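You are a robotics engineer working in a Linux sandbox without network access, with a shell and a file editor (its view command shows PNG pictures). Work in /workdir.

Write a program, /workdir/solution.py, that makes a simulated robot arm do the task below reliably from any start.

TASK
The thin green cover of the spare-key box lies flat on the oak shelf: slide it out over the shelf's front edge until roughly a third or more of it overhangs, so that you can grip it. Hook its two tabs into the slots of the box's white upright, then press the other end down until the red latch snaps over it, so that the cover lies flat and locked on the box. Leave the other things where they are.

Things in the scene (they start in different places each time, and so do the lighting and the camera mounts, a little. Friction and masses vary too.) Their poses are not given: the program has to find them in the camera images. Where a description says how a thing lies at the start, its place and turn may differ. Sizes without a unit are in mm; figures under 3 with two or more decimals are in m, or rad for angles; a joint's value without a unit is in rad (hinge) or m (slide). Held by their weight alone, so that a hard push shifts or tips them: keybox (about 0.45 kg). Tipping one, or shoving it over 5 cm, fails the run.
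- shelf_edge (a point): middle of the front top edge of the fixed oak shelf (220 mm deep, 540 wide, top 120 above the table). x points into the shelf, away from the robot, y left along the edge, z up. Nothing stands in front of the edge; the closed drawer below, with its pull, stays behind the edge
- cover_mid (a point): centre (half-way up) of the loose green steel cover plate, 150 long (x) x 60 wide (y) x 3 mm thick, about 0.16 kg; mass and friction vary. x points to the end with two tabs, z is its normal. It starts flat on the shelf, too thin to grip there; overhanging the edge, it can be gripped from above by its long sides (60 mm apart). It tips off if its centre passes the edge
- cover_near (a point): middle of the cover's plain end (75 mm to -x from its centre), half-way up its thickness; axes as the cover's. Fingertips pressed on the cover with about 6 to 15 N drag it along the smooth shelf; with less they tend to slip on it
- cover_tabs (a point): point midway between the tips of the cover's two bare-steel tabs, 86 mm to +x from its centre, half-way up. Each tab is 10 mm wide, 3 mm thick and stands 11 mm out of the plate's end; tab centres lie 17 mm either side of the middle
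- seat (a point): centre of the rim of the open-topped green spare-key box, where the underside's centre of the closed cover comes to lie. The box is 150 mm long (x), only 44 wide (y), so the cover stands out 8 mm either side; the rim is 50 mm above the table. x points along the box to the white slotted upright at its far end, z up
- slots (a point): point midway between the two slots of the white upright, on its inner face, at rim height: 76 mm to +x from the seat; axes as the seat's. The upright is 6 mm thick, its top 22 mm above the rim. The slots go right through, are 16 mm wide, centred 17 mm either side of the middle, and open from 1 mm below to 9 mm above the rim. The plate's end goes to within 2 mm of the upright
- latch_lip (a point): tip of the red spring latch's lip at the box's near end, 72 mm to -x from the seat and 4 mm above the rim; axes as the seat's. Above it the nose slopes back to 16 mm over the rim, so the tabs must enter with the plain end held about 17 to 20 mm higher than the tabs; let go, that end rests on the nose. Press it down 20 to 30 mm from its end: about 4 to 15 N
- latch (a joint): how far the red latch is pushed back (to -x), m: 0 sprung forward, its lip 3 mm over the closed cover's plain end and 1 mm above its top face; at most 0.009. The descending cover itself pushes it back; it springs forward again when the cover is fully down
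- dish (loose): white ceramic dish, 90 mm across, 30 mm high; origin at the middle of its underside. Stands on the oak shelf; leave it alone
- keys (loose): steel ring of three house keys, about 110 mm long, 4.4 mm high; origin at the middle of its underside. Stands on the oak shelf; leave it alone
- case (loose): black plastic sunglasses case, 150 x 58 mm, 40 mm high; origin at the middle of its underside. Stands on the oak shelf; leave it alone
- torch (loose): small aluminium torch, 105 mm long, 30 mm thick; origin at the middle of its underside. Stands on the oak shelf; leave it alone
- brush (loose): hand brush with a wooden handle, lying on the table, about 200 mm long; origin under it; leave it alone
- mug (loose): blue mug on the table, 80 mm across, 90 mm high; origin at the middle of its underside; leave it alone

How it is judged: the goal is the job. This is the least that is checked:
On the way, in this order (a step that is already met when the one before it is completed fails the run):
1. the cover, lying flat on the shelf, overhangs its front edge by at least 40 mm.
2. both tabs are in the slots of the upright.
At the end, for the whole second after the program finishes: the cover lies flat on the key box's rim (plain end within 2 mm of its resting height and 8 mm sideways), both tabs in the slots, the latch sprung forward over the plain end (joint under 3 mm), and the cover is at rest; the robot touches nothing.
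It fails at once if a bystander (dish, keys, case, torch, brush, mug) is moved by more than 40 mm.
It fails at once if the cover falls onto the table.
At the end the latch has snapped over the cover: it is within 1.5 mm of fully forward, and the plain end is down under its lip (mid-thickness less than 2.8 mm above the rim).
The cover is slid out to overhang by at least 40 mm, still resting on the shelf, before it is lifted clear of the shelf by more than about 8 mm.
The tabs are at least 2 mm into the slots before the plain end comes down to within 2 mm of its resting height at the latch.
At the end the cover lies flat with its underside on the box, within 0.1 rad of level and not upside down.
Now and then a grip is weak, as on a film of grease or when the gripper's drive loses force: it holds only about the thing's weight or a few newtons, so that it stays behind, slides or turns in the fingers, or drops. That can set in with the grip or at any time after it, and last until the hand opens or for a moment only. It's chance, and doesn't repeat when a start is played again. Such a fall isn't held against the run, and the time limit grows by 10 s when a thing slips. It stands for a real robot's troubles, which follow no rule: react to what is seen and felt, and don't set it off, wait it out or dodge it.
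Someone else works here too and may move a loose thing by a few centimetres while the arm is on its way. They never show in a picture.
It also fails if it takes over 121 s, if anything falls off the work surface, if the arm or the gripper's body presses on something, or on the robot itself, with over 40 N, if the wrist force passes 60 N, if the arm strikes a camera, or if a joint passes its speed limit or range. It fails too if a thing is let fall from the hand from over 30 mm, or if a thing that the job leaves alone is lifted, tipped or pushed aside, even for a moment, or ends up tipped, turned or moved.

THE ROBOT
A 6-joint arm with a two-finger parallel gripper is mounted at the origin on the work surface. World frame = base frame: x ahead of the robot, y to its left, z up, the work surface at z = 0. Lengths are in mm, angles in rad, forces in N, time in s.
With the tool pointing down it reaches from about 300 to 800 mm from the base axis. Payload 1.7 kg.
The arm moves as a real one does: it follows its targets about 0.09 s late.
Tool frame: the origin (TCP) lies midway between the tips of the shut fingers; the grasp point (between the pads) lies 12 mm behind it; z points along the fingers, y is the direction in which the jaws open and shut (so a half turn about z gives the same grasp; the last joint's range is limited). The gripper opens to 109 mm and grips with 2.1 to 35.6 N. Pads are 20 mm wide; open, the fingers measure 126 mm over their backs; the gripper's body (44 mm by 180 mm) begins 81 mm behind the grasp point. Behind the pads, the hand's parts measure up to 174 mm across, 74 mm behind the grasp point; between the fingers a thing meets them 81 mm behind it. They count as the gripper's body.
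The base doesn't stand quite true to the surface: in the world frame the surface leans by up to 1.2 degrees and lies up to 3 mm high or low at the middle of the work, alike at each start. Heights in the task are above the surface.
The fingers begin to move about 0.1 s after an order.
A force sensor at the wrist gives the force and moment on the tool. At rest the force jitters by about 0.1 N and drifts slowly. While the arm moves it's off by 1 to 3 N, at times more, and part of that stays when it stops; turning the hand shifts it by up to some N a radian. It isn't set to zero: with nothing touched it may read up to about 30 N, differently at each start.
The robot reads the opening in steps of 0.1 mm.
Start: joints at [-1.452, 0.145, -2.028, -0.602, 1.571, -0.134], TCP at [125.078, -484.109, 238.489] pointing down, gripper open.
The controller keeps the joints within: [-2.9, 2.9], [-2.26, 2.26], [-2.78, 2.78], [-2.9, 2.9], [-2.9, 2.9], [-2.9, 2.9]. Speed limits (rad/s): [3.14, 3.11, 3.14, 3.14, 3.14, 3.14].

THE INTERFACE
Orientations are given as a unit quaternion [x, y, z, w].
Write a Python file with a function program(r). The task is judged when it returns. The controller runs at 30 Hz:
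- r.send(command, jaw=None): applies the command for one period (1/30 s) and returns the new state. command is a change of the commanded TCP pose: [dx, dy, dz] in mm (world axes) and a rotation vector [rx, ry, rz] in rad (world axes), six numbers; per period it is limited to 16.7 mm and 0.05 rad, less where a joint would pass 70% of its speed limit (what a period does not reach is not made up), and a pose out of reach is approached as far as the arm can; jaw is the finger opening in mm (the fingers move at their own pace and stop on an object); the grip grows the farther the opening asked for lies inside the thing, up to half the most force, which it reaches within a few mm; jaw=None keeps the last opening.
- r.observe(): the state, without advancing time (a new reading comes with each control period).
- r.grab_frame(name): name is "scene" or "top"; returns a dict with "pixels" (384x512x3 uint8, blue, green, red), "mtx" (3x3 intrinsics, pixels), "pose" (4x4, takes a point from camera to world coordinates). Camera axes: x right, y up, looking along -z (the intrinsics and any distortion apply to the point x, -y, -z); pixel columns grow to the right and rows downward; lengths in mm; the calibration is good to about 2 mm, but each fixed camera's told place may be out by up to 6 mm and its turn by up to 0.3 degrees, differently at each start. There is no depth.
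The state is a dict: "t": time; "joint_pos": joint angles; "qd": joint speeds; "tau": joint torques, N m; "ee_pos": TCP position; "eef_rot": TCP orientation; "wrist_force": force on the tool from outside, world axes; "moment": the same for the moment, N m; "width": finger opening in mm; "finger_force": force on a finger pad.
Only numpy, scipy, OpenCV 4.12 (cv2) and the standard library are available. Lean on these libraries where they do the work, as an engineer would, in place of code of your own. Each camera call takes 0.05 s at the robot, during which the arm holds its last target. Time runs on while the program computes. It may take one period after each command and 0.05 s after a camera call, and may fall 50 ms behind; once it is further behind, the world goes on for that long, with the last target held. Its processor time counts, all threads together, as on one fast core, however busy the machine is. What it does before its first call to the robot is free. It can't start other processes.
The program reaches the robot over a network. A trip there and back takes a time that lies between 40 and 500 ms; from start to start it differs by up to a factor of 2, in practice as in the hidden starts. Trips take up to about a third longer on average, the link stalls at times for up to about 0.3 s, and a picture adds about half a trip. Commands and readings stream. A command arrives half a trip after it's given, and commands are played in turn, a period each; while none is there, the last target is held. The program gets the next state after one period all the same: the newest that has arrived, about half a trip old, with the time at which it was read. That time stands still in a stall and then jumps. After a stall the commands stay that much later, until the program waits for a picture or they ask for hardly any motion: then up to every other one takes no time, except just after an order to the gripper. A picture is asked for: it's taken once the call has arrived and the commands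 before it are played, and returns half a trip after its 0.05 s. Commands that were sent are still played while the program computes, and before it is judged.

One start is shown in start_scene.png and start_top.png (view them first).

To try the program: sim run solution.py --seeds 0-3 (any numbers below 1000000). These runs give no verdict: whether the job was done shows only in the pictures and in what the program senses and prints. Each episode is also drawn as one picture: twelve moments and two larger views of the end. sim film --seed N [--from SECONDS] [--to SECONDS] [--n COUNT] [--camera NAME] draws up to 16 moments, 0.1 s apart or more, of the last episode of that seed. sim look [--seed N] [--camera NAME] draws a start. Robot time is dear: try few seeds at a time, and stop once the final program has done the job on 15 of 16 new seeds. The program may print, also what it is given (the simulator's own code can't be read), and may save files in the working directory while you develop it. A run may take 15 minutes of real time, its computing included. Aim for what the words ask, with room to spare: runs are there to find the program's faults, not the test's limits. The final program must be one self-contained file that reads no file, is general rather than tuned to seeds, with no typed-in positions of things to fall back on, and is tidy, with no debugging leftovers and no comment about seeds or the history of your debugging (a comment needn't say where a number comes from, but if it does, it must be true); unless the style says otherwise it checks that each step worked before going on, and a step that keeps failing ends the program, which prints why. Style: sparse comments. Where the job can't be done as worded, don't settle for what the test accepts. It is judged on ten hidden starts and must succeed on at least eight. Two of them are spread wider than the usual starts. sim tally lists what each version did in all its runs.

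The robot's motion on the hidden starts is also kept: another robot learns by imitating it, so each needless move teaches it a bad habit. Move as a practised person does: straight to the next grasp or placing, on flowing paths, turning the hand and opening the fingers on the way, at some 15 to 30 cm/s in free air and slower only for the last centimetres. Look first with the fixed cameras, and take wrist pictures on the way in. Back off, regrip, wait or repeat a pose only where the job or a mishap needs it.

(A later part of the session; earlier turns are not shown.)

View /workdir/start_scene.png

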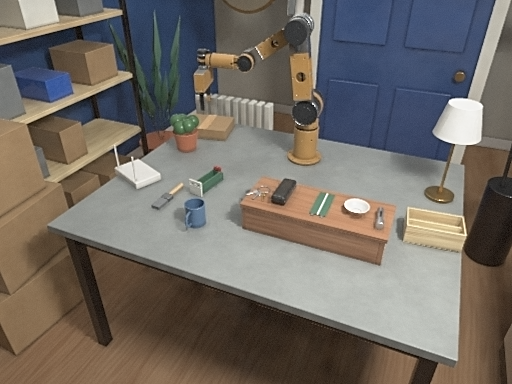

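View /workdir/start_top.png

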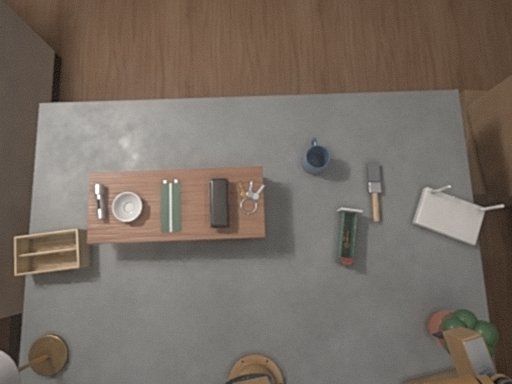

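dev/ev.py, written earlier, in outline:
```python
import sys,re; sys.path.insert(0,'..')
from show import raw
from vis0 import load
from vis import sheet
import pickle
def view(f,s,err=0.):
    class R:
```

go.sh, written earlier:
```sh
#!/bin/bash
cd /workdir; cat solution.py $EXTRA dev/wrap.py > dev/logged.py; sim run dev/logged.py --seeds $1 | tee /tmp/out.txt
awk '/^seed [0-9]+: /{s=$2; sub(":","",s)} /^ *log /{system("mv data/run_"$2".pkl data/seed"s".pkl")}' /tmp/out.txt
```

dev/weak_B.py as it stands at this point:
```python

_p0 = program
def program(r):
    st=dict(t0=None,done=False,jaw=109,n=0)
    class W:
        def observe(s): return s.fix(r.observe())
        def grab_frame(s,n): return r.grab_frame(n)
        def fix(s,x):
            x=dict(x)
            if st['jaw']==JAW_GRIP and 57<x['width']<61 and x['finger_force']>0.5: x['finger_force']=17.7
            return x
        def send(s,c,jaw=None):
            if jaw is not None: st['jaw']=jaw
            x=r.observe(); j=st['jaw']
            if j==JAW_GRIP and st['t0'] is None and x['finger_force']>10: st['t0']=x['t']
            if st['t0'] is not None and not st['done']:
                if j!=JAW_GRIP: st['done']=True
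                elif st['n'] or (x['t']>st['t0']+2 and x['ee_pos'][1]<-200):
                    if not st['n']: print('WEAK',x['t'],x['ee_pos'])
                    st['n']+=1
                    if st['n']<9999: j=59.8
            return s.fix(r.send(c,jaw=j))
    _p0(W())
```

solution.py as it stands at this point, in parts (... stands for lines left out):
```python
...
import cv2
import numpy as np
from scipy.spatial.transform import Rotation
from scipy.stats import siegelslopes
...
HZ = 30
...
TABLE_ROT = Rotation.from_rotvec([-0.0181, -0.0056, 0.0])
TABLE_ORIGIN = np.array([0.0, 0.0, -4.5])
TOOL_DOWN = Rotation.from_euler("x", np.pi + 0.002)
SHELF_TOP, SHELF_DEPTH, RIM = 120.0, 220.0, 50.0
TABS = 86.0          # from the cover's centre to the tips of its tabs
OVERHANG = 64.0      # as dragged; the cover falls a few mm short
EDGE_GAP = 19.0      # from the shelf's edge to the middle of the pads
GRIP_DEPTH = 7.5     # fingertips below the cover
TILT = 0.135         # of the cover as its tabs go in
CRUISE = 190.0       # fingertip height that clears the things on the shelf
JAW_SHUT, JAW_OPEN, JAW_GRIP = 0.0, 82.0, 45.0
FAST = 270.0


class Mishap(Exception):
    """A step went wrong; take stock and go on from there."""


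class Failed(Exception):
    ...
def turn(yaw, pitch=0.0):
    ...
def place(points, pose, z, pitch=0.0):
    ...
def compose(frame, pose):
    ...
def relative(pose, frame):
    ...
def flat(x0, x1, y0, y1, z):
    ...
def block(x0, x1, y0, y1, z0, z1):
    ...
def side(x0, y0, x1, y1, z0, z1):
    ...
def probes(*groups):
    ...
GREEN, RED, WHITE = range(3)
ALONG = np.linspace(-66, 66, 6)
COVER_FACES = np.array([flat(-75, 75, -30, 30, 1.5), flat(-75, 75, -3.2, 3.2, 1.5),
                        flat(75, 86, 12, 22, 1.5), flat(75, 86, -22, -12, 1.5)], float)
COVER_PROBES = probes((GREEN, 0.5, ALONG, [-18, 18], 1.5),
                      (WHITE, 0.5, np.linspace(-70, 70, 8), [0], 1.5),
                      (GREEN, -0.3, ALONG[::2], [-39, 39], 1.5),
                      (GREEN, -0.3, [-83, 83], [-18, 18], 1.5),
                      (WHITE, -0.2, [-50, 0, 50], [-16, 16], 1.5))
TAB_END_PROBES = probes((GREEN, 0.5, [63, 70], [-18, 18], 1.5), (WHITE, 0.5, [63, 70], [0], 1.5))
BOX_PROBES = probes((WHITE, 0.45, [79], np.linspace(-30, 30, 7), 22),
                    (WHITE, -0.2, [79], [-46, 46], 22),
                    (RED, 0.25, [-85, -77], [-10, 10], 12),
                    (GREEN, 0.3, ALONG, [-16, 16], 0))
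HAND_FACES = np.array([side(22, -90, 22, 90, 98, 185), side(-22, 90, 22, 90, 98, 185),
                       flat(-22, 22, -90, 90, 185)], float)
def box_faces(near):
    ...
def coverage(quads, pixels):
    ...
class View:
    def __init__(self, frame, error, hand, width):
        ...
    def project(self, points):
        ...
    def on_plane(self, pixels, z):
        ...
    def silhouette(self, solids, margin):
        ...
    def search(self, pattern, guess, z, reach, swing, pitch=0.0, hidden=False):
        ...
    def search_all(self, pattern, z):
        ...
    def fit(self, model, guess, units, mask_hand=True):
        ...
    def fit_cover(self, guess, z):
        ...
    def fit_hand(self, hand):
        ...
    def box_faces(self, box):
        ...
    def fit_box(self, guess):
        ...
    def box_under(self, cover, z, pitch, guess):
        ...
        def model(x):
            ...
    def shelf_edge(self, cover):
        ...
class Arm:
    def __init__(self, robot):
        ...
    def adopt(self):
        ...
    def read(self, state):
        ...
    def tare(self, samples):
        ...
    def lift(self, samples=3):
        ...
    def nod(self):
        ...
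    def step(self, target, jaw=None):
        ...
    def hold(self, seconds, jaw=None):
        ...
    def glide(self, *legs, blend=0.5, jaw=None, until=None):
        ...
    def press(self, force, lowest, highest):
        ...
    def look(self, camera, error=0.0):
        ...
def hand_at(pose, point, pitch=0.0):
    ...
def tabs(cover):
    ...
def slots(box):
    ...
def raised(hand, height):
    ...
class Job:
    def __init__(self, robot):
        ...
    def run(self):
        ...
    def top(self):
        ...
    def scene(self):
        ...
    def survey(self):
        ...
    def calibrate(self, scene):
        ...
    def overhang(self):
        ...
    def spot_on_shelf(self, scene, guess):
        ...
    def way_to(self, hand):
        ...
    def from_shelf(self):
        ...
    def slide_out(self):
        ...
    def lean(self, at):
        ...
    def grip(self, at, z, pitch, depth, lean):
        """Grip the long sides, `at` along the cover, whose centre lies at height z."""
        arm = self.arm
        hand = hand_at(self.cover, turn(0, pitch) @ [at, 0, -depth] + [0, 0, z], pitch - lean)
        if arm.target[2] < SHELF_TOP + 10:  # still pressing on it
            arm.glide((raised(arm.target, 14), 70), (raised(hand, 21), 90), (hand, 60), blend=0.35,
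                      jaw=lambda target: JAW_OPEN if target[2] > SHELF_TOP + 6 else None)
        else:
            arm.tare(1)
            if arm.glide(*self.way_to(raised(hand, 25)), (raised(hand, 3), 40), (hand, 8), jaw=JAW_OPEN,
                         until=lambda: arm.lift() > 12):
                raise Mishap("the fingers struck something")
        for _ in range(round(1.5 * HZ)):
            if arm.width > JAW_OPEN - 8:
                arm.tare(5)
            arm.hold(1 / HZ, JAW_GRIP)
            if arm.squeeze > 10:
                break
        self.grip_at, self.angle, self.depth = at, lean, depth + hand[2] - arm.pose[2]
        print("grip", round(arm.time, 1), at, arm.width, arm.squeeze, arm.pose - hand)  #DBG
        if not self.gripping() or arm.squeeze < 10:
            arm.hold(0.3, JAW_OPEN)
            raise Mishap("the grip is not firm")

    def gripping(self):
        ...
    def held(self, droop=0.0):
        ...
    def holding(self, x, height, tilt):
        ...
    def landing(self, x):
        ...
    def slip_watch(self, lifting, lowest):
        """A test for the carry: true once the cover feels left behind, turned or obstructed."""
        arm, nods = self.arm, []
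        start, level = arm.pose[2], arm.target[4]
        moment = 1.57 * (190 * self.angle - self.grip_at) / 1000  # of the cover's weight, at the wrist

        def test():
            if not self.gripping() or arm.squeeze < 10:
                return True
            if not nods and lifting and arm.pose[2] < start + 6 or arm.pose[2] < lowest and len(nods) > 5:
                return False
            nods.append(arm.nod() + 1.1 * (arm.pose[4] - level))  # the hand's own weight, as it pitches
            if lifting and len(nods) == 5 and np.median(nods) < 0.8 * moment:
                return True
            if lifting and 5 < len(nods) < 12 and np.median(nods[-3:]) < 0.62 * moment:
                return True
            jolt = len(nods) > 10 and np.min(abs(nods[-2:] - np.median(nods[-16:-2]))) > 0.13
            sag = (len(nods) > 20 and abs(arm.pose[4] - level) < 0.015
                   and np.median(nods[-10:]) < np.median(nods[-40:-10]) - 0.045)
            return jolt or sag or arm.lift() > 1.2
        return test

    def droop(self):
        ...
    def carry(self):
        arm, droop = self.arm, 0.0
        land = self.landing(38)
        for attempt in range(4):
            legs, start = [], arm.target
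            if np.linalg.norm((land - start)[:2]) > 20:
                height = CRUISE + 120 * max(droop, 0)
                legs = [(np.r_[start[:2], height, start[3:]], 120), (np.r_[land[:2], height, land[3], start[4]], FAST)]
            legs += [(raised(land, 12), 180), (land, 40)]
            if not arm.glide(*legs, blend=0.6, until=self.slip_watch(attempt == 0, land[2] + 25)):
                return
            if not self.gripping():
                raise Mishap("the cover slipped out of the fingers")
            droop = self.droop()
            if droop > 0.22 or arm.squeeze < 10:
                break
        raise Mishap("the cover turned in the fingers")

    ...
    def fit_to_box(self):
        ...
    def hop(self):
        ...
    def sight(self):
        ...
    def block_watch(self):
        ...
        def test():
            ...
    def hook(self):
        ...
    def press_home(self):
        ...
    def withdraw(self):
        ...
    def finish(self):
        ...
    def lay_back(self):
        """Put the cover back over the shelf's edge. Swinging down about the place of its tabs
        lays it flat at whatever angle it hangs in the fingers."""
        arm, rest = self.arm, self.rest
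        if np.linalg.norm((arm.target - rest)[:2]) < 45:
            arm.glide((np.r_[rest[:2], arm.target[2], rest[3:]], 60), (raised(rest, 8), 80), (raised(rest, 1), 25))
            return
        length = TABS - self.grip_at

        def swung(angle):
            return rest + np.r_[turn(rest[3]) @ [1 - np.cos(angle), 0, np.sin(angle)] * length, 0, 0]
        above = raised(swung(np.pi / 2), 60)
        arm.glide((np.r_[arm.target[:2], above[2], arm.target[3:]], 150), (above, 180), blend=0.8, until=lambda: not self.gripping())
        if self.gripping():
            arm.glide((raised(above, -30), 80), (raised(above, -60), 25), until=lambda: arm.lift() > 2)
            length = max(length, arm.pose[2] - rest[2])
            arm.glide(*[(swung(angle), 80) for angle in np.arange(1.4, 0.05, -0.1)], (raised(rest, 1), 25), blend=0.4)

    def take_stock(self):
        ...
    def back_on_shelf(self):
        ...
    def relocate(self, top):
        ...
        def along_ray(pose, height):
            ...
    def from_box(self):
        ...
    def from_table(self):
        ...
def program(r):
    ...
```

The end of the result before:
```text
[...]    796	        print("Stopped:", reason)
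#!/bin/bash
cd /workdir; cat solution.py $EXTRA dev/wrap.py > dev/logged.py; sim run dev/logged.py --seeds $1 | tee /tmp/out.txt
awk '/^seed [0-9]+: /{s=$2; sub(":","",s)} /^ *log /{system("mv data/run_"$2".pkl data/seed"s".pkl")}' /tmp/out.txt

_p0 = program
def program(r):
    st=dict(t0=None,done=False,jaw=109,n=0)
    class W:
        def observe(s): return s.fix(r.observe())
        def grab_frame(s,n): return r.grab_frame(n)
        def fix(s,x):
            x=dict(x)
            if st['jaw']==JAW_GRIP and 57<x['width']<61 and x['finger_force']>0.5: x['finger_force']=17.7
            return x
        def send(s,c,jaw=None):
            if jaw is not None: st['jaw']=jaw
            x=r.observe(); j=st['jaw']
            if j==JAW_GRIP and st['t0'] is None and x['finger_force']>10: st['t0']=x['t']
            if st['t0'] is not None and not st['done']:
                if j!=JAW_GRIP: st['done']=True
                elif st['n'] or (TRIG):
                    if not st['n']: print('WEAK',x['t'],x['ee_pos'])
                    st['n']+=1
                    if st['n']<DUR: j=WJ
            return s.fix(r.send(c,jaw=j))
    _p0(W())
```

```bash
cd /workdir && mk(){ sed "s/TRIG/$2/; s/DUR/$3/; s/WJ/$4/" dev/weak_t.py > dev/weak_$1.py; }; mk B "x['t']>st['t0']+2 and x['ee_pos'][1]<-200" 9999 59.95; EXTRA="dev/weak_B.py" dev/go.sh 10
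```

```text
seed 10: ran (25.9 s, 0.25 s of it while the program computed)
  peaks (forces smoothed over 0.04 s; joint_speed as a share of its limit): {'wrist_N': 16.52, 'joint_speed': 0.27}
  printed:
    log 62393737
    survey [616.124 181.16   -0.12 ] [ 470.803 -299.382    0.075] [518.438 182.391  -0.072] [ 0.304  7.351 -3.34 ]
    calib [-2.559  1.545  0.   ]
    shelf look 5.4 0.88 [-0.137 -0.09   0.   ] -22.37853981613594
    drag 13.069673240371003 -0.04746030745649596 4.508729208367116
    shelf look 8.7 0.76 [ 3.04   0.009 -0.005] 60.9601650717537
    grip 10.6 -33.255836328619424 59.976 17.7 [-0.423  0.378 -0.494  0.001  0.001]
    11.5 s: the cover slipped out of the fingers
    shelf look 12.8 0.93 [-3.149 -0.543  0.019] 64.11250935003692
    grip 15.2 -30.452309896131343 59.598 17.7 [ 0.032  0.033  0.073  0.    -0.   ]
    sight 19.7 0.52 0.93 [-0.247  2.607  0.011] [-0.158 -0.523 -0.   ] 0.13392470911866283
    end 24.4 0.933739588285486 [ 5.34   1.085 -0.007] [ 0.073 -1.367 -0.004]
    The cover is latched on the box.
seed 10 drawn, picture: /workdir/pics/film_42_10.png
1 run
```

```bash
cd /workdir/dev && cat wrap.py && python3 - <<'E'
import pickle,numpy as np
d=pickle.load(open('/workdir/data/seed10.pkl','rb'))
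print(type(d), d.keys() if hasattr(d,'keys') else len(d))
E
python3 show.py 10 9.5 16
```

View /workdir/pics/film_42_10.png

```text

_program = program
def program(r):
    import pickle, traceback
    out=[]
    def put(x):
        pickle.dump(x,out[0]); out[0].flush()
    class P:
        def observe(s): return r.observe()
        def send(s,c,jaw=None):
            st=r.send(c,jaw=jaw); put(('s',dict(st,c=np.array(c),jaw=jaw))); return st
        def grab_frame(s,n):
            f=r.grab_frame(n)
            if not out:
                key=int(f['pixels'].sum()); print('log',key); out.append(open('/workdir/data/run_%d.pkl'%key,'wb'))
            put(('f',(n,f,r.observe()))); return f
    try: _program(P())
    except Exception: traceback.print_exc(file=__import__('sys').stdout)
<class 'tuple'> 2
```

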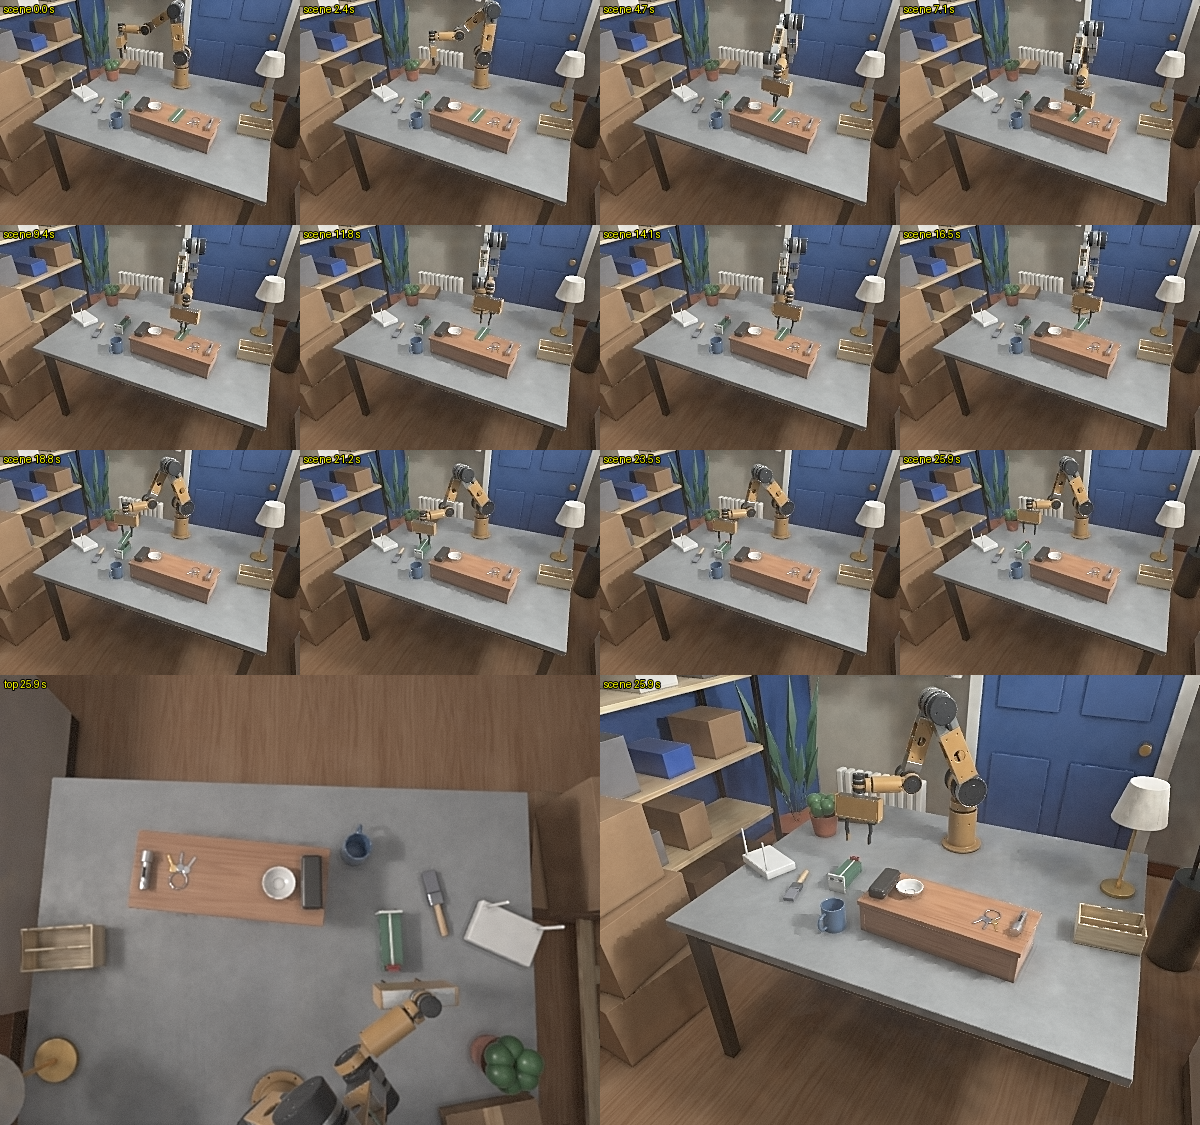

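```bash
cd /workdir/dev && python3 - <<'E'
import pickle,numpy as np
f=open('/workdir/data/seed10.pkl','rb')
np.set_printoptions(precision=2,suppress=True)
while True:
    try: k,x=pickle.load(f)
    except EOFError: break
    if k=='s' and (10.0<x['t']<11.7 or 14.8<x['t']<15.5): print(round(x['t'],2),x['jaw'],round(x['width'],2),round(x['finger_force'],2),x['ee_pos'],x['wrist_force'],x['moment'])
E
```

```text
10.03 45.0 81.9 0.0 [500.81 190.62 123.38] [ 5.34 27.73 16.19] [-0.86  0.66 -0.65]
10.05 45.0 81.9 0.0 [500.99 190.64 121.87] [ 5.16 27.67 16.34] [-0.85  0.66 -0.65]
10.08 45.0 82.03 0.0 [501.21 190.68 119.67] [ 5.21 27.16 16.72] [-0.84  0.66 -0.65]
10.12 45.0 82.03 0.0 [501.32 190.7  116.71] [ 5.64 27.97 16.66] [-0.84  0.66 -0.65]
10.16 45.0 82.03 0.0 [501.26 190.68 114.36] [ 5.66 27.65 16.5 ] [-0.84  0.66 -0.64]
10.19 45.0 82.03 0.0 [501.12 190.63 112.2 ] [ 5.76 27.62 16.52] [-0.84  0.66 -0.65]
10.22 45.0 82.03 0.0 [500.99 190.6  110.81] [ 5.64 27.67 16.12] [-0.85  0.67 -0.64]
10.24 45.0 82.03 0.0 [500.88 190.56 109.68] [ 5.68 27.12 16.17] [-0.85  0.67 -0.64]
10.28 45.0 82.03 0.0 [500.78 190.54 108.45] [ 5.7  27.73 16.36] [-0.85  0.67 -0.64]
10.32 45.0 82.03 0.0 [500.83 190.55 108.  ] [ 5.79 27.77 16.3 ] [-0.85  0.67 -0.64]
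10.35 45.0 82.03 0.0 [500.92 190.57 108.04] [ 5.61 27.76 16.39] [-0.86  0.66 -0.65]
10.39 45.0 82.03 0.0 [501.08 190.61 108.24] [ 5.88 27.82 16.94] [-0.86  0.67 -0.65]
10.42 45.0 81.4 0.0 [501.12 190.62 108.3 ] [ 5.79 27.92 16.62] [-0.85  0.65 -0.65]
10.45 45.0 78.62 0.0 [501.14 190.63 108.33] [ 5.73 27.73 16.33] [-0.86  0.67 -0.66]
10.49 45.0 73.46 0.0 [501.16 190.63 108.35] [ 5.83 27.88 16.6 ] [-0.85  0.66 -0.66]
10.52 45.0 69.93 0.0 [501.17 190.64 108.36] [ 5.67 27.9  16.43] [-0.85  0.66 -0.66]
10.55 45.0 65.02 0.0 [501.19 190.64 108.38] [ 5.6  27.86 16.65] [-0.86  0.66 -0.65]
10.58 45.0 59.98 2.82 [501.2  190.58 108.38] [ 6.68 27.41 15.8 ] [-0.81  0.51 -0.69]
10.62 45.0 59.6 17.78 [501.2  190.57 108.38] [ 5.66 28.03 16.06] [-0.84  0.7  -0.64]
10.64 45.0 59.6 17.78 [501.2  190.57 108.38] [ 5.88 28.13 16.36] [-0.84  0.66 -0.63]
10.68 45.0 59.6 17.78 [501.2  190.57 108.38] [ 5.8  28.12 16.23] [-0.83  0.67 -0.63]
10.72 45.0 59.6 17.78 [501.2  190.57 108.38] [ 5.83 28.22 16.25] [-0.84  0.66 -0.64]
10.75 45.0 59.6 17.78 [501.2  190.57 108.38] [ 5.8  27.96 16.35] [-0.84  0.66 -0.64]
10.78 45.0 59.6 17.78 [501.2  190.57 108.38] [ 5.6  28.09 16.11] [-0.84  0.66 -0.64]
10.82 45.0 59.72 12.46 [501.21 190.56 108.39] [ 5.75 27.31 16.59] [-0.89  0.67 -0.67]
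10.86 45.0 59.72 11.8 [501.21 190.56 108.39] [ 5.86 27.52 16.37] [-0.9   0.67 -0.68]
10.88 45.0 59.72 11.7 [501.21 190.56 108.39] [ 5.61 27.49 16.56] [-0.9   0.67 -0.67]
10.93 45.0 59.72 11.61 [501.21 190.56 108.39] [ 5.52 27.68 16.6 ] [-0.9   0.67 -0.67]
10.94 45.0 59.72 11.6 [501.21 190.56 108.39] [ 5.57 27.62 16.72] [-0.9   0.67 -0.68]
10.99 45.0 59.72 11.6 [501.21 190.56 108.39] [ 5.7  27.55 16.77] [-0.9   0.67 -0.68]
11.03 45.0 59.72 11.6 [501.21 190.56 108.39] [ 5.57 27.82 16.43] [-0.9   0.67 -0.67]
11.05 45.0 59.72 11.6 [501.21 190.56 108.39] [ 5.81 27.54 16.61] [-0.9   0.67 -0.68]
11.09 45.0 59.72 11.59 [501.21 190.56 108.39] [ 5.68 27.59 16.68] [-0.9   0.66 -0.68]
11.12 45.0 59.72 11.6 [501.22 190.57 108.53] [ 5.74 27.64 15.21] [-0.88  0.72 -0.67]
11.15 45.0 59.72 11.6 [501.38 190.56 109.  ] [ 5.88 27.49 15.15] [-0.87  0.72 -0.65]
11.19 45.0 59.72 11.6 [501.63 190.52 110.3 ] [ 6.25 27.66 15.44] [-0.83  0.65 -0.65]
11.22 45.0 59.72 11.59 [501.44 190.4  111.04] [ 5.74 27.84 14.87] [-0.83  0.65 -0.64]
11.26 45.0 59.72 11.6 [500.8  190.16 112.56] [ 5.67 27.67 14.65] [-0.83  0.67 -0.64]
11.28 45.0 59.72 11.59 [500.36 190.02 113.82] [ 5.84 27.41 15.07] [-0.84  0.67 -0.64]
11.32 45.0 59.6 11.57 [499.65 189.83 116.57] [ 5.44 27.51 14.87] [-0.84  0.69 -0.63]
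11.35 45.0 58.34 11.3 [499.42 189.77 118.72] [ 5.56 27.64 15.28] [-0.81  0.68 -0.63]
11.39 45.0 50.53 0.0 [499.59 189.82 123.22] [ 5.57 28.1  16.13] [-0.82  0.67 -0.64]
11.42 45.0 48.26 0.0 [499.79 189.86 126.2 ] [ 5.49 27.69 16.55] [-0.85  0.66 -0.64]
11.45 45.0 46.62 0.0 [500.02 189.93 130.29] [ 6.01 27.74 15.81] [-0.85  0.66 -0.65]
11.48 45.0 45.86 0.0 [500.19 189.97 134.45] [ 5.83 27.34 16.36] [-0.85  0.67 -0.64]
11.53 82.0 45.36 0.0 [500.33 190.01 139.68] [ 5.58 27.66 16.4 ] [-0.84  0.66 -0.64]
11.55 82.0 45.23 0.0 [500.39 190.03 142.81] [ 5.72 28.47 16.41] [-0.84  0.66 -0.64]
11.59 82.0 45.11 0.0 [500.47 190.05 148.  ] [ 6.07 27.27 16.93] [-0.84  0.66 -0.64]
11.62 82.0 44.98 0.0 [500.5  190.06 152.1 ] [ 5.88 27.5  16.86] [-0.85  0.66 -0.64]
11.65 82.0 44.98 0.0 [500.5  190.06 155.14] [ 5.79 27.75 16.16] [-0.85  0.65 -0.65]
11.68 82.0 44.98 0.0 [500.44 190.04 159.13] [ 5.37 27.3  16.16] [-0.82  0.66 -0.63]
14.82 45.0 82.03 0.0 [501.23 189.11 109.06] [ 5.65 27.81 16.27] [-0.86  0.65 -0.64]
14.87 45.0 82.03 0.0 [501.22 189.11 109.  ] [ 5.72 27.6  16.36] [-0.86  0.65 -0.63]
14.89 45.0 82.03 0.0 [501.22 189.11 108.98] [ 5.74 27.7  16.5 ] [-0.85  0.66 -0.63]
14.93 45.0 82.03 0.0 [501.22 189.11 108.97] [ 5.62 27.75 16.3 ] [-0.85  0.65 -0.64]
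14.96 45.0 82.03 0.0 [501.23 189.11 108.98] [ 5.74 27.83 16.47] [-0.86  0.66 -0.63]
14.99 45.0 82.03 0.0 [501.23 189.11 108.98] [ 5.66 27.83 16.44] [-0.86  0.65 -0.64]
15.03 45.0 81.4 0.0 [501.23 189.11 108.98] [ 5.65 27.81 16.28] [-0.86  0.65 -0.63]
15.07 45.0 77.62 0.0 [501.23 189.11 108.98] [ 5.73 27.88 16.44] [-0.86  0.65 -0.63]
15.1 45.0 73.46 0.0 [501.23 189.11 108.98] [ 5.74 27.78 16.35] [-0.86  0.65 -0.63]
15.13 45.0 68.67 0.0 [501.23 189.11 108.98] [ 5.83 27.93 16.44] [-0.85  0.65 -0.63]
15.17 45.0 63.76 0.0 [501.23 189.11 108.98] [ 5.74 27.76 16.37] [-0.85  0.65 -0.63]
15.2 45.0 59.6 17.92 [501.23 189.14 108.98] [ 5.75 29.16 15.9 ] [-0.73  0.69 -0.6 ]
15.23 45.0 59.6 17.79 [501.22 189.12 108.97] [ 5.64 27.68 16.31] [-0.89  0.63 -0.63]
15.27 45.0 59.6 17.79 [501.22 189.12 108.97] [ 5.81 27.92 16.06] [-0.87  0.65 -0.63]
15.3 45.0 59.6 17.79 [501.22 189.12 108.97] [ 5.57 27.94 16.07] [-0.87  0.66 -0.63]
15.32 45.0 59.6 17.79 [501.22 189.12 108.97] [ 5.85 27.64 16.02] [-0.87  0.65 -0.63]
15.36 45.0 59.6 17.79 [501.22 189.12 108.97] [ 5.68 27.65 16.25] [-0.87  0.65 -0.63]
15.4 45.0 59.6 17.79 [501.22 189.12 108.97] [ 5.74 28.01 16.07] [-0.87  0.65 -0.63]
15.43 45.0 59.6 17.79 [501.22 189.12 108.97] [ 5.64 27.82 16.04] [-0.87  0.65 -0.63]
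15.45 45.0 59.6 17.79 [501.22 189.12 108.97] [ 5.7  27.77 16.33] [-0.87  0.65 -0.62]
```

```bash
cd /workdir/dev && python3 - <<'E'
import pickle,numpy as np,glob
for fn in sorted(glob.glob('/workdir/data/seed*.pkl')):
    f=open(fn,'rb'); S=[]
    while True:
        try: k,x=pickle.load(f)
        except Exception: break
        if k=='s': S.append(x)
    segs=[];cur=[]
    for x in S:
        if 59<x['width']<60.5 and x['finger_force']>0.5: cur.append((x['t'],x['finger_force'],x['ee_pos'][2]))
        elif cur: segs.append(np.array(cur));cur=[]
    for s in segs:
        if len(s)>12:
            m=s[2:-3]; c=m[m[:,2]>85]
            print(fn[-10:],len(s),'all %.1f..%.1f'%(m[:,1].min(),m[:,1].max()), 'carry %.1f..%.1f'%(c[:,1].min(),c[:,1].max()) if len(c) else '', s[:3,1].round(1))
E
```

```text
/seed0.pkl 281 all 17.7..17.8 carry 17.7..17.8 [17.7 17.7 17.7]
/seed1.pkl 191 all 17.8..17.8 carry 17.8..17.8 [17.8 17.8 17.8]
seed10.pkl 23 all 11.6..17.8 carry 11.6..17.8 [ 2.8 17.8 17.8]
seed10.pkl 214 all 17.8..17.8 carry 17.8..17.8 [17.9 17.8 17.8]
seed12.pkl 33 all 1.0..17.8 carry 1.0..17.8 [ 1.5 17.8 17.8]
seed12.pkl 151 all 17.7..17.8  [17.7 17.7 17.7]
/seed2.pkl 246 all 17.7..17.8 carry 17.7..17.8 [ 8.4 17.7 17.7]
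/seed3.pkl 257 all 17.7..17.8 carry 17.7..17.8 [17.9 17.7 17.7]
/seed5.pkl 238 all 17.8..17.8 carry 17.8..17.8 [17.9 17.8 17.8]
/seed6.pkl 101 all 2.7..17.8 carry 2.7..17.8 [17.8 17.8 17.8]
/seed6.pkl 210 all 17.8..17.8 carry 17.8..17.8 [17.8 17.8 17.8]
/seed7.pkl 234 all 4.1..17.8 carry 4.5..17.8 [ 1.9 17.8 17.8]
/seed8.pkl 247 all 17.8..17.8 carry 17.8..17.8 [17.8 17.8 17.8]
/seed9.pkl 252 all 17.8..17.8 carry 17.8..17.8 [17.9 17.8 17.8]
```

```bash
cd /workdir/dev && cat stats.py; ls /workdir/data | head -30; ls
```

```text
from ev import *
s0=pickle.load(open('../data/cap0.pkl','rb'))['s']
D=load(); T=np.mean([d['top']['pose'] for d in D],0); T[:3,:3]=Rotation.from_matrix(T[:3,:3]).as_matrix()
rows=[];bad=[];ims=[]
for sd in range(140):
    f=dict(D[0]['top'],pose=T,pixels=cv2.imread(f'../data/look_top_{sd}.png'))
    a,v=view(f,s0)
    (cs,c),(bs,b)=v.search_all(COVER_PROBES,121.5),v.search_all(BOX_PROBES,RIM)
    c2=v.fit_cover(c,121.5); b2=v.fit_box(b)
    try: e=v.shelf_edge(c2)
    except Failed: print("edge fail",sd,cs,bs,c2); bad.append(f["pixels"]); continue
    ys=np.arange(-420,-150.); g=np.stack(np.meshgrid(ys,[6,10,14,205,210.],[0.]),-1)[:,:,0][...,[1,0,2]]
    px=v.project(place(g,e,120)).astype('f4'); oak=cv2.remap(v.image[...,2]-v.image[...,0],px,None,1).mean(0); yend=ys[np.gradient(oak).argmax()]
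    xs=np.arange(-25,25.); g=np.stack(np.meshgrid(xs,np.arange(-150,150.,5),[0.]),-1)[:,:,0]
    px=v.project(place(g,e,120)).astype('f4'); oak=np.median(cv2.remap(v.image[...,2]-v.image[...,0],px,None,1),0); front=xs[np.gradient(oak).argmax()]
    k=place([[-36+x,90,0] for x in(-45,0,30)],b2,0); k=np.array([relative([*p[:2],0],e)[:2] for p in k]); k[:,1]-=yend
    rows.append([sd,cs,bs,*c2,*b2,*relative(c2,e)[[0,2]],front,*k[2],k[0,1],np.hypot(*e[:2])])
    im=f['pixels'].copy(); cv2.polylines(im,[v.project(place(flat(-36-45,-36+30,-90,90,0),b2,140)).astype('i4')],True,(0,255,255)); ims.append(im[110:300,200:420])
R=np.array(rows); print('sd cs bs cx cy cyaw bx by byaw in skew front hx hy hy2 r'); print(R.min(0),R.mean(0),R.max(0),R.std(0),sep='\n')
o=np.argsort(-np.minimum(R[:,-4]-20,np.maximum(R[:,-3],R[:,-2])))[:12]; print(R[o][:,[0,-4,-3,-2]])
cv2.imwrite('/tmp/a.png',cv2.resize(np.vstack([np.hstack([ims[i] for i in o[j:j+4]]) for j in(0,4,8)]),None,fx=2,fy=2))
if bad: cv2.imwrite('/tmp/b.png',np.hstack(bad[:4]))
cap0.pkl
cap1.pkl
cap_62043946.pkl
cap_62393737.pkl
cap_63824010.pkl
cap_65235029.pkl
cap_65340106.pkl
cap_65602952.pkl
cap_66291698.pkl
cap_66544392.pkl
cap_67131004.pkl
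cap_67482191.pkl
cap_69651808.pkl
cap_71133504.pkl
look_top_0.png
look_top_1.png
look_top_10.png
look_top_100.png
look_top_101.png
look_top_102.png
look_top_103.png
look_top_104.png
look_top_105.png
look_top_106.png
look_top_107.png
look_top_108.png
look_top_109.png
look_top_11.png
look_top_110.png
look_top_111.png
cal.py
cap.py
cue.py
ev.py
ev2.py
exp1.py
exp2.py
go.sh
hand.py
hand2.py
hand3.py
lift.py
logged.py
mon.py
plot.py
probe.py
shift.py
show.py
sights.py
stats.py
vis.py
vis0.py
weak_A.py
weak_B.py
weak_C.py
weak_t.py
wrap.py
zoom.py
```

```bash
cd /workdir/dev && cat > paths.py <<'E'
from ev import *
s0=pickle.load(open('../data/cap0.pkl','rb'))['s']
D=load(); T=np.mean([d['top']['pose'] for d in D],0); T[:3,:3]=Rotation.from_matrix(T[:3,:3]).as_matrix()
rows=[];ims=[];P=[]
for sd in range(140):
    f=dict(D[0]['top'],pose=T,pixels=cv2.imread(f'../data/look_top_{sd}.png'))
    a,v=view(f,s0)
    (cs,c),(bs,b)=v.search_all(COVER_PROBES,121.5),v.search_all(BOX_PROBES,RIM)
    c=v.fit_cover(c,121.5); b=v.fit_box(b); e=v.shelf_edge(c)
    ac=relative(c,e)[1]; g=compose(e,[-19,ac,0]); l=compose(b,[38-119,0,0])
    ts=np.linspace(0,1,30); p=g+(l-g)*ts[:,None]
    r=np.hypot(p[:,0],p[:,1])
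    P.append((c,b,e))
    rows.append([sd,np.hypot(*g[:2]),r.min(),r[-1],*relative(l,e),ac])
    im=f['pixels'].copy()
    cv2.polylines(im,[v.project(np.array([[*compose(q,[100,0,0])[:2],120] for q in p])).astype('i4')],False,(0,255,255)); ims.append(im[110:300,130:400])
R=np.array(rows); print(R.min(0),R.mean(0),R.max(0),R.std(0),sep='\n'); pickle.dump(P,open('../data/poses.pkl','wb'))
cv2.imwrite('/tmp/a.png',cv2.resize(np.vstack([np.hstack(ims[j:j+4]) for j in(20,24,28,32)]),None,fx=1.4,fy=1.4))
E
python3 paths.py
```

View /tmp/a.png

```text
[   0.    392.17  366.91  419.72 -253.31 -629.35   -0.39  -18.47]
[  69.5   478.28  426.27  507.94  -53.21 -467.17   -0.08    0.65]
[ 139.    562.28  518.95  611.53  156.36 -309.49    0.22   19.62]
[40.41 38.3  33.66 45.45 69.49 72.68  0.14 10.32]
```

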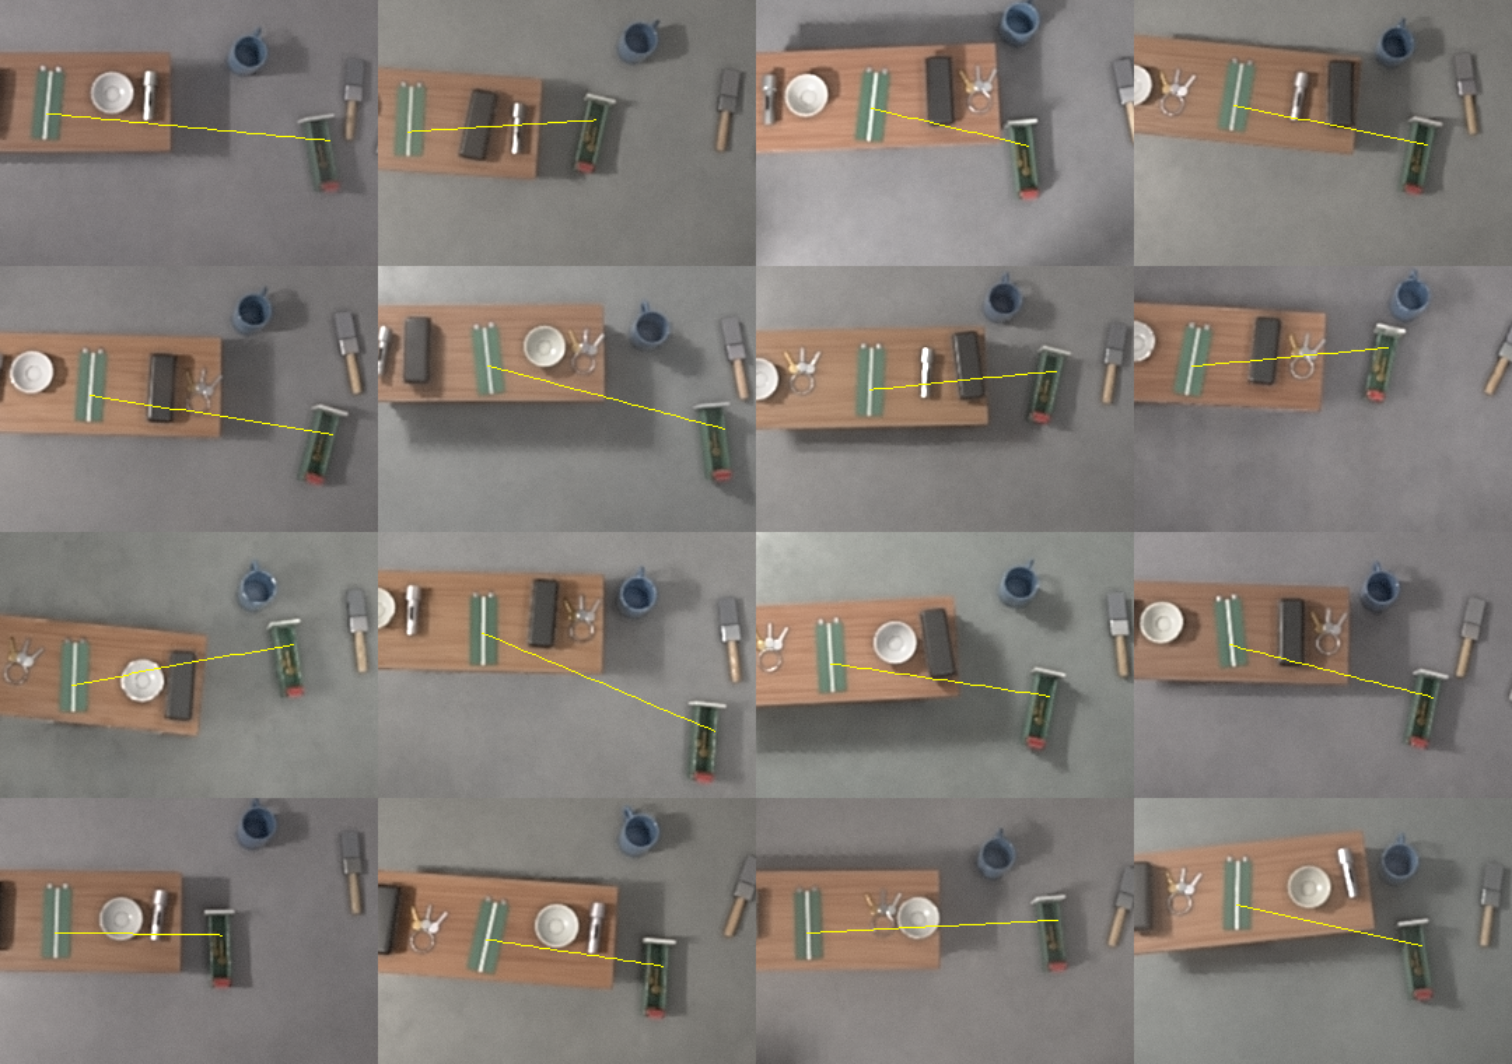

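```bash
cd /workdir/dev && cat > kin.py <<'E'
import pickle,numpy as np,glob,sys
sys.path.insert(0,'..')
from solution import *
from scipy.optimize import least_squares
np.set_printoptions(precision=3,suppress=True,linewidth=200)
S=[]
for fn in sorted(glob.glob('/workdir/data/seed*.pkl')):
    f=open(fn,'rb')
    while True:
        try: k,x=pickle.load(f)
        except Exception: break
        if k=='s': S.append(x)
S=S[::12]
Q=np.array([s['joint_pos'] for s in S]);Pp=np.array([s['ee_pos'] for s in S]);Rr=Rotation.from_quat([s['eef_rot'] for s in S])
print(Q.min(0),Q.max(0))
# product of exponentials, fitted about a reference pose
q0=Q[len(Q)//2];p0=Pp[len(Q)//2];R0=Rr[len(Q)//2]
def fk(par,Q):
    R=Rotation.identity(len(Q));t=np.zeros((len(Q),3))
    for j in range(6):
        w=par[6*j:6*j+3];w=w/np.linalg.norm(w);c=par[6*j+3:6*j+6]*100
        Rj=Rotation.from_rotvec((Q[:,j]-q0[j])[:,None]*w)
        t=t+R.apply(c-Rj.apply(c));R=R*Rj
    return R.apply(p0)+t,R*R0
def res(par):
    p,R=fk(par,Q);return np.r_[(p-Pp).ravel(),300*(R*Rr.inv()).as_rotvec().ravel(),1e-3*par]
best=None;rng=np.random.default_rng(0)
for i in range(6):
    y=np.array([-np.sin(q0[0]),np.cos(q0[0]),0]);x=np.array([np.cos(q0[0]),np.sin(q0[0]),0])
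    s=rng.choice([-1,1],6)
    par=np.r_[0,0,1,0,0,0,s[1]*y,0,0,2,s[2]*y,0,0,6,s[3]*y,3*x+[0,0,3],s[4]*x,p0/100+[0,0,3],0,0,s[5],p0/100]
    o=least_squares(res,par,max_nfev=60)
    if best is None or o.cost<best.cost: best=o
    if o.cost<10: break
print(best.cost,np.abs(best.fun).max()); pickle.dump((best.x,q0,p0,R0),open('../data/kin.pkl','wb'))
par=best.x
def ik(hand,q):
    R=TABLE_ROT*Rotation.from_matrix(turn(*hand[3:]))*TOOL_DOWN;p=TABLE_ROT.apply(hand[:3])+TABLE_ORIGIN
    def r(q):
        a,b=fk(par,q[None]);return np.r_[a[0]-p,300*(b*R.inv()).as_rotvec()[0]]
    return least_squares(r,q).x
P=pickle.load(open('../data/poses.pkl','rb'));rows=[]
for sd,(c,b,e) in enumerate(P):
    j=Job.__new__(Job);ac=relative(c,e)[1];j.cover=compose(e,[14,ac,0]);j.box=j.aim=b;j.twist=0;j.eye=np.array([480,0,1200.])
    j.eye=pickle.load(open('../data/cap0.pkl','rb')).get('top',{'pose':np.eye(4)})['pose'][:3,3] if sd==0 else eye
    eye=j.eye
    j.grip_at=-33;j.angle=j.lean(-33);j.depth=7.5
    g=hand_at(j.cover,[-33,0,114],-j.angle);l=j.landing(38)
    a=np.r_[g[:2],190,g[3:]];z=np.r_[l[:2],190,l[3],g[4]];q=q0;m=[]
    for h in [g]+[a+(z-a)*t for t in np.linspace(0,1,7)]+[l,j.holding(86,-1,0),j.holding(86,-1,0)+np.r_[turn(b[2])@[-90,0,70],0,0]]:
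        q=ik(h,q);m.append(q)
    m=np.array(m);rows.append([sd,j.angle,*np.abs(m[:,2])[[0]],np.abs(m[1:8,2]).max(),*np.abs(m[8:,2]),*np.abs(m).max(0)])
R=np.array(rows);print(eye);print(R.max(0));print(R[np.argsort(-R[:,3])[:10]])
E
python3 kin.py
```

```text
[-1.453 -0.731 -2.707 -1.972  1.458 -0.984] [ 0.456  0.932 -1.587 -0.4    1.689  0.667]
5.038075856167254e-05 0.006252964605988313
[0. 0. 0.]
[139.      0.26    2.708   2.78    2.54    2.52    2.805   1.275   0.922   2.805   2.076   1.819   1.283]
[[ 62.      0.26    2.636   2.78    2.534   2.518   2.777   0.892   0.868   2.78    2.011   1.783   0.988]
 [ 99.      0.26    2.598   2.773   2.466   2.447   2.735   0.899   0.868   2.773   1.963   1.758   0.822]
 [ 50.      0.26    2.543   2.77    2.389   2.376   2.636   0.981   0.84    2.77    1.849   1.775   0.923]
 [123.      0.26    2.6     2.77    2.486   2.47    2.741   1.107   0.86    2.77    1.967   1.776   0.91 ]
 [ 69.      0.26    2.532   2.766   2.458   2.44    2.72    0.994   0.86    2.766   1.944   1.766   0.861]
 [114.      0.26    2.594   2.759   2.444   2.428   2.696   1.017   0.851   2.759   1.915   1.774   0.91 ]
 [ 58.      0.257   2.663   2.745   2.343   2.322   2.638   0.862   0.867   2.745   1.934   1.709   0.588]
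 [  6.      0.247   2.686   2.744   2.348   2.338   2.605   1.04    0.832   2.744   1.976   1.758   0.87 ]
 [ 33.      0.26    2.671   2.743   2.486   2.467   2.751   0.965   0.868   2.751   1.99    1.765   0.856]
 [ 79.      0.26    2.662   2.74    2.319   2.305   2.573   1.033   0.84    2.74    1.963   1.769   0.875]]
```

```bash
cd /workdir/dev && python3 - <<'E'
s=open('kin.py').read()
s=s.replace("""    j.eye=pickle.load(open('../data/cap0.pkl','rb')).get('top',{'pose':np.eye(4)})['pose'][:3,3] if sd==0 else eye
    eye=j.eye
""","    j.eye=eye\n").replace("P=pickle.load(open('../data/poses","import ev;eye=np.mean([d['top']['pose'][:3,3] for d in ev.load()],0)\nP=pickle.load(open('../data/poses")
s+="""
print(R[np.argsort(-R[:,6])[:5]])
for lean in (0,0.1,0.2,0.26):
  for z in (60,114,190):
    q=q0
    for r in np.arange(480,280,-5.):
        q=ik(np.array([r,0,z,0,-lean]),q)
        if abs(q[2])>2.78: break
    print(lean,z,r)
"""
open('kin.py','w').write(s)
E
python3 kin.py
```

```text
[-1.453 -0.731 -2.707 -1.972  1.458 -0.984] [ 0.456  0.932 -1.587 -0.4    1.689  0.667]
5.038075856167254e-05 0.006252964605988313
[ 412.96    1.41 1242.33]
[139.     0.16   2.71   2.68   2.46   2.47   2.73   1.22   0.88   2.73   1.81   1.71   1.24]
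[[ 90.     0.15   2.66   2.68   2.22   2.24   2.42   1.01   0.75   2.68   1.71   1.7    1.13]
 [ 62.     0.15   2.57   2.67   2.46   2.47   2.71   0.83   0.76   2.71   1.79   1.69   0.94]
 [ 99.     0.15   2.53   2.66   2.38   2.4    2.66   0.85   0.77   2.66   1.73   1.67   0.78]
 [ 50.     0.15   2.48   2.66   2.31   2.33   2.57   0.93   0.76   2.66   1.64   1.68   0.88]
 [123.     0.15   2.53   2.66   2.41   2.42   2.67   1.05   0.76   2.67   1.74   1.68   0.87]
 [117.     0.15   2.65   2.65   2.11   2.12   2.39   0.92   0.79   2.65   1.7    1.67   0.78]
 [ 69.     0.15   2.47   2.65   2.38   2.39   2.65   0.94   0.76   2.65   1.72   1.68   0.82]
 [ 51.     0.15   2.64   2.65   2.26   2.27   2.45   1.14   0.74   2.65   1.7    1.71   1.14]
 [114.     0.15   2.53   2.65   2.37   2.38   2.63   0.97   0.76   2.65   1.7    1.68   0.87]
 [  6.     0.15   2.62   2.64   2.28   2.29   2.54   1.     0.76   2.64   1.68   1.68   0.84]]
[[94.    0.15  2.33  2.6   2.46  2.47  2.73  0.79  0.77  2.73  1.81  1.68  0.84]
 [62.    0.15  2.57  2.67  2.46  2.47  2.71  0.83  0.76  2.71  1.79  1.69  0.94]
 [89.    0.15  2.27  2.49  2.4   2.41  2.7   0.65  0.78  2.7   1.77  1.65  0.61]
 [39.    0.15  2.29  2.61  2.43  2.44  2.69  1.03  0.77  2.69  1.77  1.68  0.84]
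 [32.    0.15  2.39  2.53  2.39  2.4   2.69  0.55  0.78  2.69  1.76  1.64  0.57]]
0 60 345.0
0 114 330.0
0 190 285.0
0.1 60 365.0
0.1 114 360.0
0.1 190 300.0
0.2 60 380.0
0.2 114 385.0
0.2 190 350.0
0.26 60 385.0
0.26 114 395.0
0.26 190 370.0
```

```bash
cd /workdir && python3 - <<'E'
s=open('solution.py').read()
def rep(a,b):
    global s
    assert s.count(a)==1,a
    s=s.replace(a,b)
rep("JAW_SHUT, JAW_OPEN, JAW_GRIP = 0.0, 82.0, 45.0\n","FIRM = 16.0          # a sound grip squeezes harder than this\nJAW_SHUT, JAW_OPEN, JAW_GRIP = 0.0, 82.0, 45.0\n")
rep("            if arm.squeeze > 10:\n","            if arm.squeeze > FIRM:\n")
rep("        if not self.gripping() or arm.squeeze < 10:\n            arm.hold(0.3","        if not self.gripping() or arm.squeeze < FIRM:\n            arm.hold(0.3")
rep("start, level = arm.pose[2], arm.target[4]\n","start, level, firm = arm.pose[2], arm.target[4], arm.squeeze > FIRM\n")
rep("            if not self.gripping() or arm.squeeze < 10:\n                return True","            if not self.gripping() or firm and arm.squeeze < FIRM:\n                return True")
rep("""            if droop > 0.22 or arm.squeeze < 10:
                break
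        raise Mishap("the cover turned in the fingers")
""","""            if droop > 0.22 or arm.squeeze < FIRM and self.near_rest():
                break
        raise Mishap("the cover is slipping in the fingers")

    def near_rest(self):
        return np.linalg.norm((self.arm.target - self.rest)[:2]) < 45
""")
rep("        if np.linalg.norm((arm.target - rest)[:2]) < 45:\n","        if self.near_rest():\n")
open('solution.py','w').write(s)
E
grep -n "self.rest\|over_box" solution.py; EXTRA="dev/weak_B.py" dev/go.sh 10
```

```text
380:        self.over_box, self.rest = False, None
461:        self.rest = self.arm.target.copy()
587:        return np.linalg.norm((self.arm.target - self.rest)[:2]) < 45
593:        if self.over_box:
620:        self.over_box = score > 0.3 and abs(relative(cover, box)[1]) < 14
704:        arm, rest = self.arm, self.rest
722:        if self.gripping() and not self.over_box and self.rest is not None:
726:        if self.over_box:
737:        self.over_box, self.rest = resume in (self.from_box, self.press_home), None
seed 10: ran (77.09 s, 0.47 s of it while the program computed)
  peaks (forces smoothed over 0.04 s; joint_speed as a share of its limit): {'wrist_N': 16.52, 'joint_speed': 0.36}
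  printed:
    log 62393737
    survey [616.124 181.16   -0.12 ] [ 470.803 -299.382    0.075] [518.438 182.391  -0.072] [ 0.304  7.351 -3.34 ]
    calib [-2.559  1.545  0.   ]
    shelf look 5.4 0.88 [-0.137 -0.09   0.   ] -22.37853981613594
    drag 13.069673240371003 -0.04746030745649596 4.508729208367116
    shelf look 8.7 0.76 [ 3.04   0.009 -0.005] 60.9601650717537
    grip 10.6 -33.255836328619424 59.976 17.7 [-0.423  0.378 -0.494  0.001  0.001]
    WEAK 13.3917 [ 414.139 -202.685  194.283]
    droop 14.7 0.35 0.1495619189547142
    14.7 s: the cover is slipping in the fingers
    shelf look 26.6 0.06 [0. 0. 0.] 60.9601650717537
    relocate 0.9124513016211235 [ 282.   -288.     -0.04] -192.5668288478428 26.567273457993984 -0.11467773955961755
    height 5.925644232243778
    grip 36.0 -6.0 59.22 17.7 [ 0.233  0.032  0.08   0.001 -0.   ]
    shelf look 43.5 0.93 [-1.012  0.812 -0.008] 56.012304808804885
    grip 45.8 -38.30517852627515 59.598 17.7 [-0.122  0.343  0.066  0.    -0.   ]
    sight 50.3 0.52 0.98 [0.501 3.394 0.012] [-0.229 -0.534  0.003] -0.28833326064384934
    blocked? 52.4 9.38499552054274 [1.934 0.121 0.   ]
    52.4 s: the tabs missed the slots
    sight 53.9 0.51 0.97 [2.039 2.456 0.014] [11.442 -5.911 -0.028] -0.6329558565331368
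    blocked? 55.8 8.403356826488906 [2.39  0.908 0.001]
    55.8 s: the tabs missed the slots
    sight 57.4 0.52 0.94 [2.377 2.834 0.013] [11.305 -4.72  -0.015] -0.3949725033505267
    blocked? 59.3 9.46989269312355 [2.18  1.266 0.002]
    59.3 s: the tabs missed the slots
    sight 60.9 0.53 0.97 [2.043 2.443 0.012] [11.435 -3.008 -0.016] -0.5444128576120946
    blocked? 62.8 8.524732035919865 [2.233 1.051 0.001]
    62.8 s: the tabs missed the slots
    63.8 s: the tabs keep missing the slots
    relocate 0.5097437343427114 [ 482.   -312.      0.04] -36.27993552998582 0.31824031526450547 0.04286602021767525
    grip 69.5 -36 59.598 17.7 [ 0.212  0.156  0.078  0.    -0.001]
    sight 71.1 0.51 0.95 [-0.369  2.921  0.012] [0.17  0.256 0.003] -0.15252785619634324
    end 75.6 0.9380463360498348 [5.339 1.439 0.002] [ 0.42  -1.696 -0.008]
    The cover is latched on the box.
seed 10 drawn, picture: /workdir/pics/film_43_10.png
1 run
```

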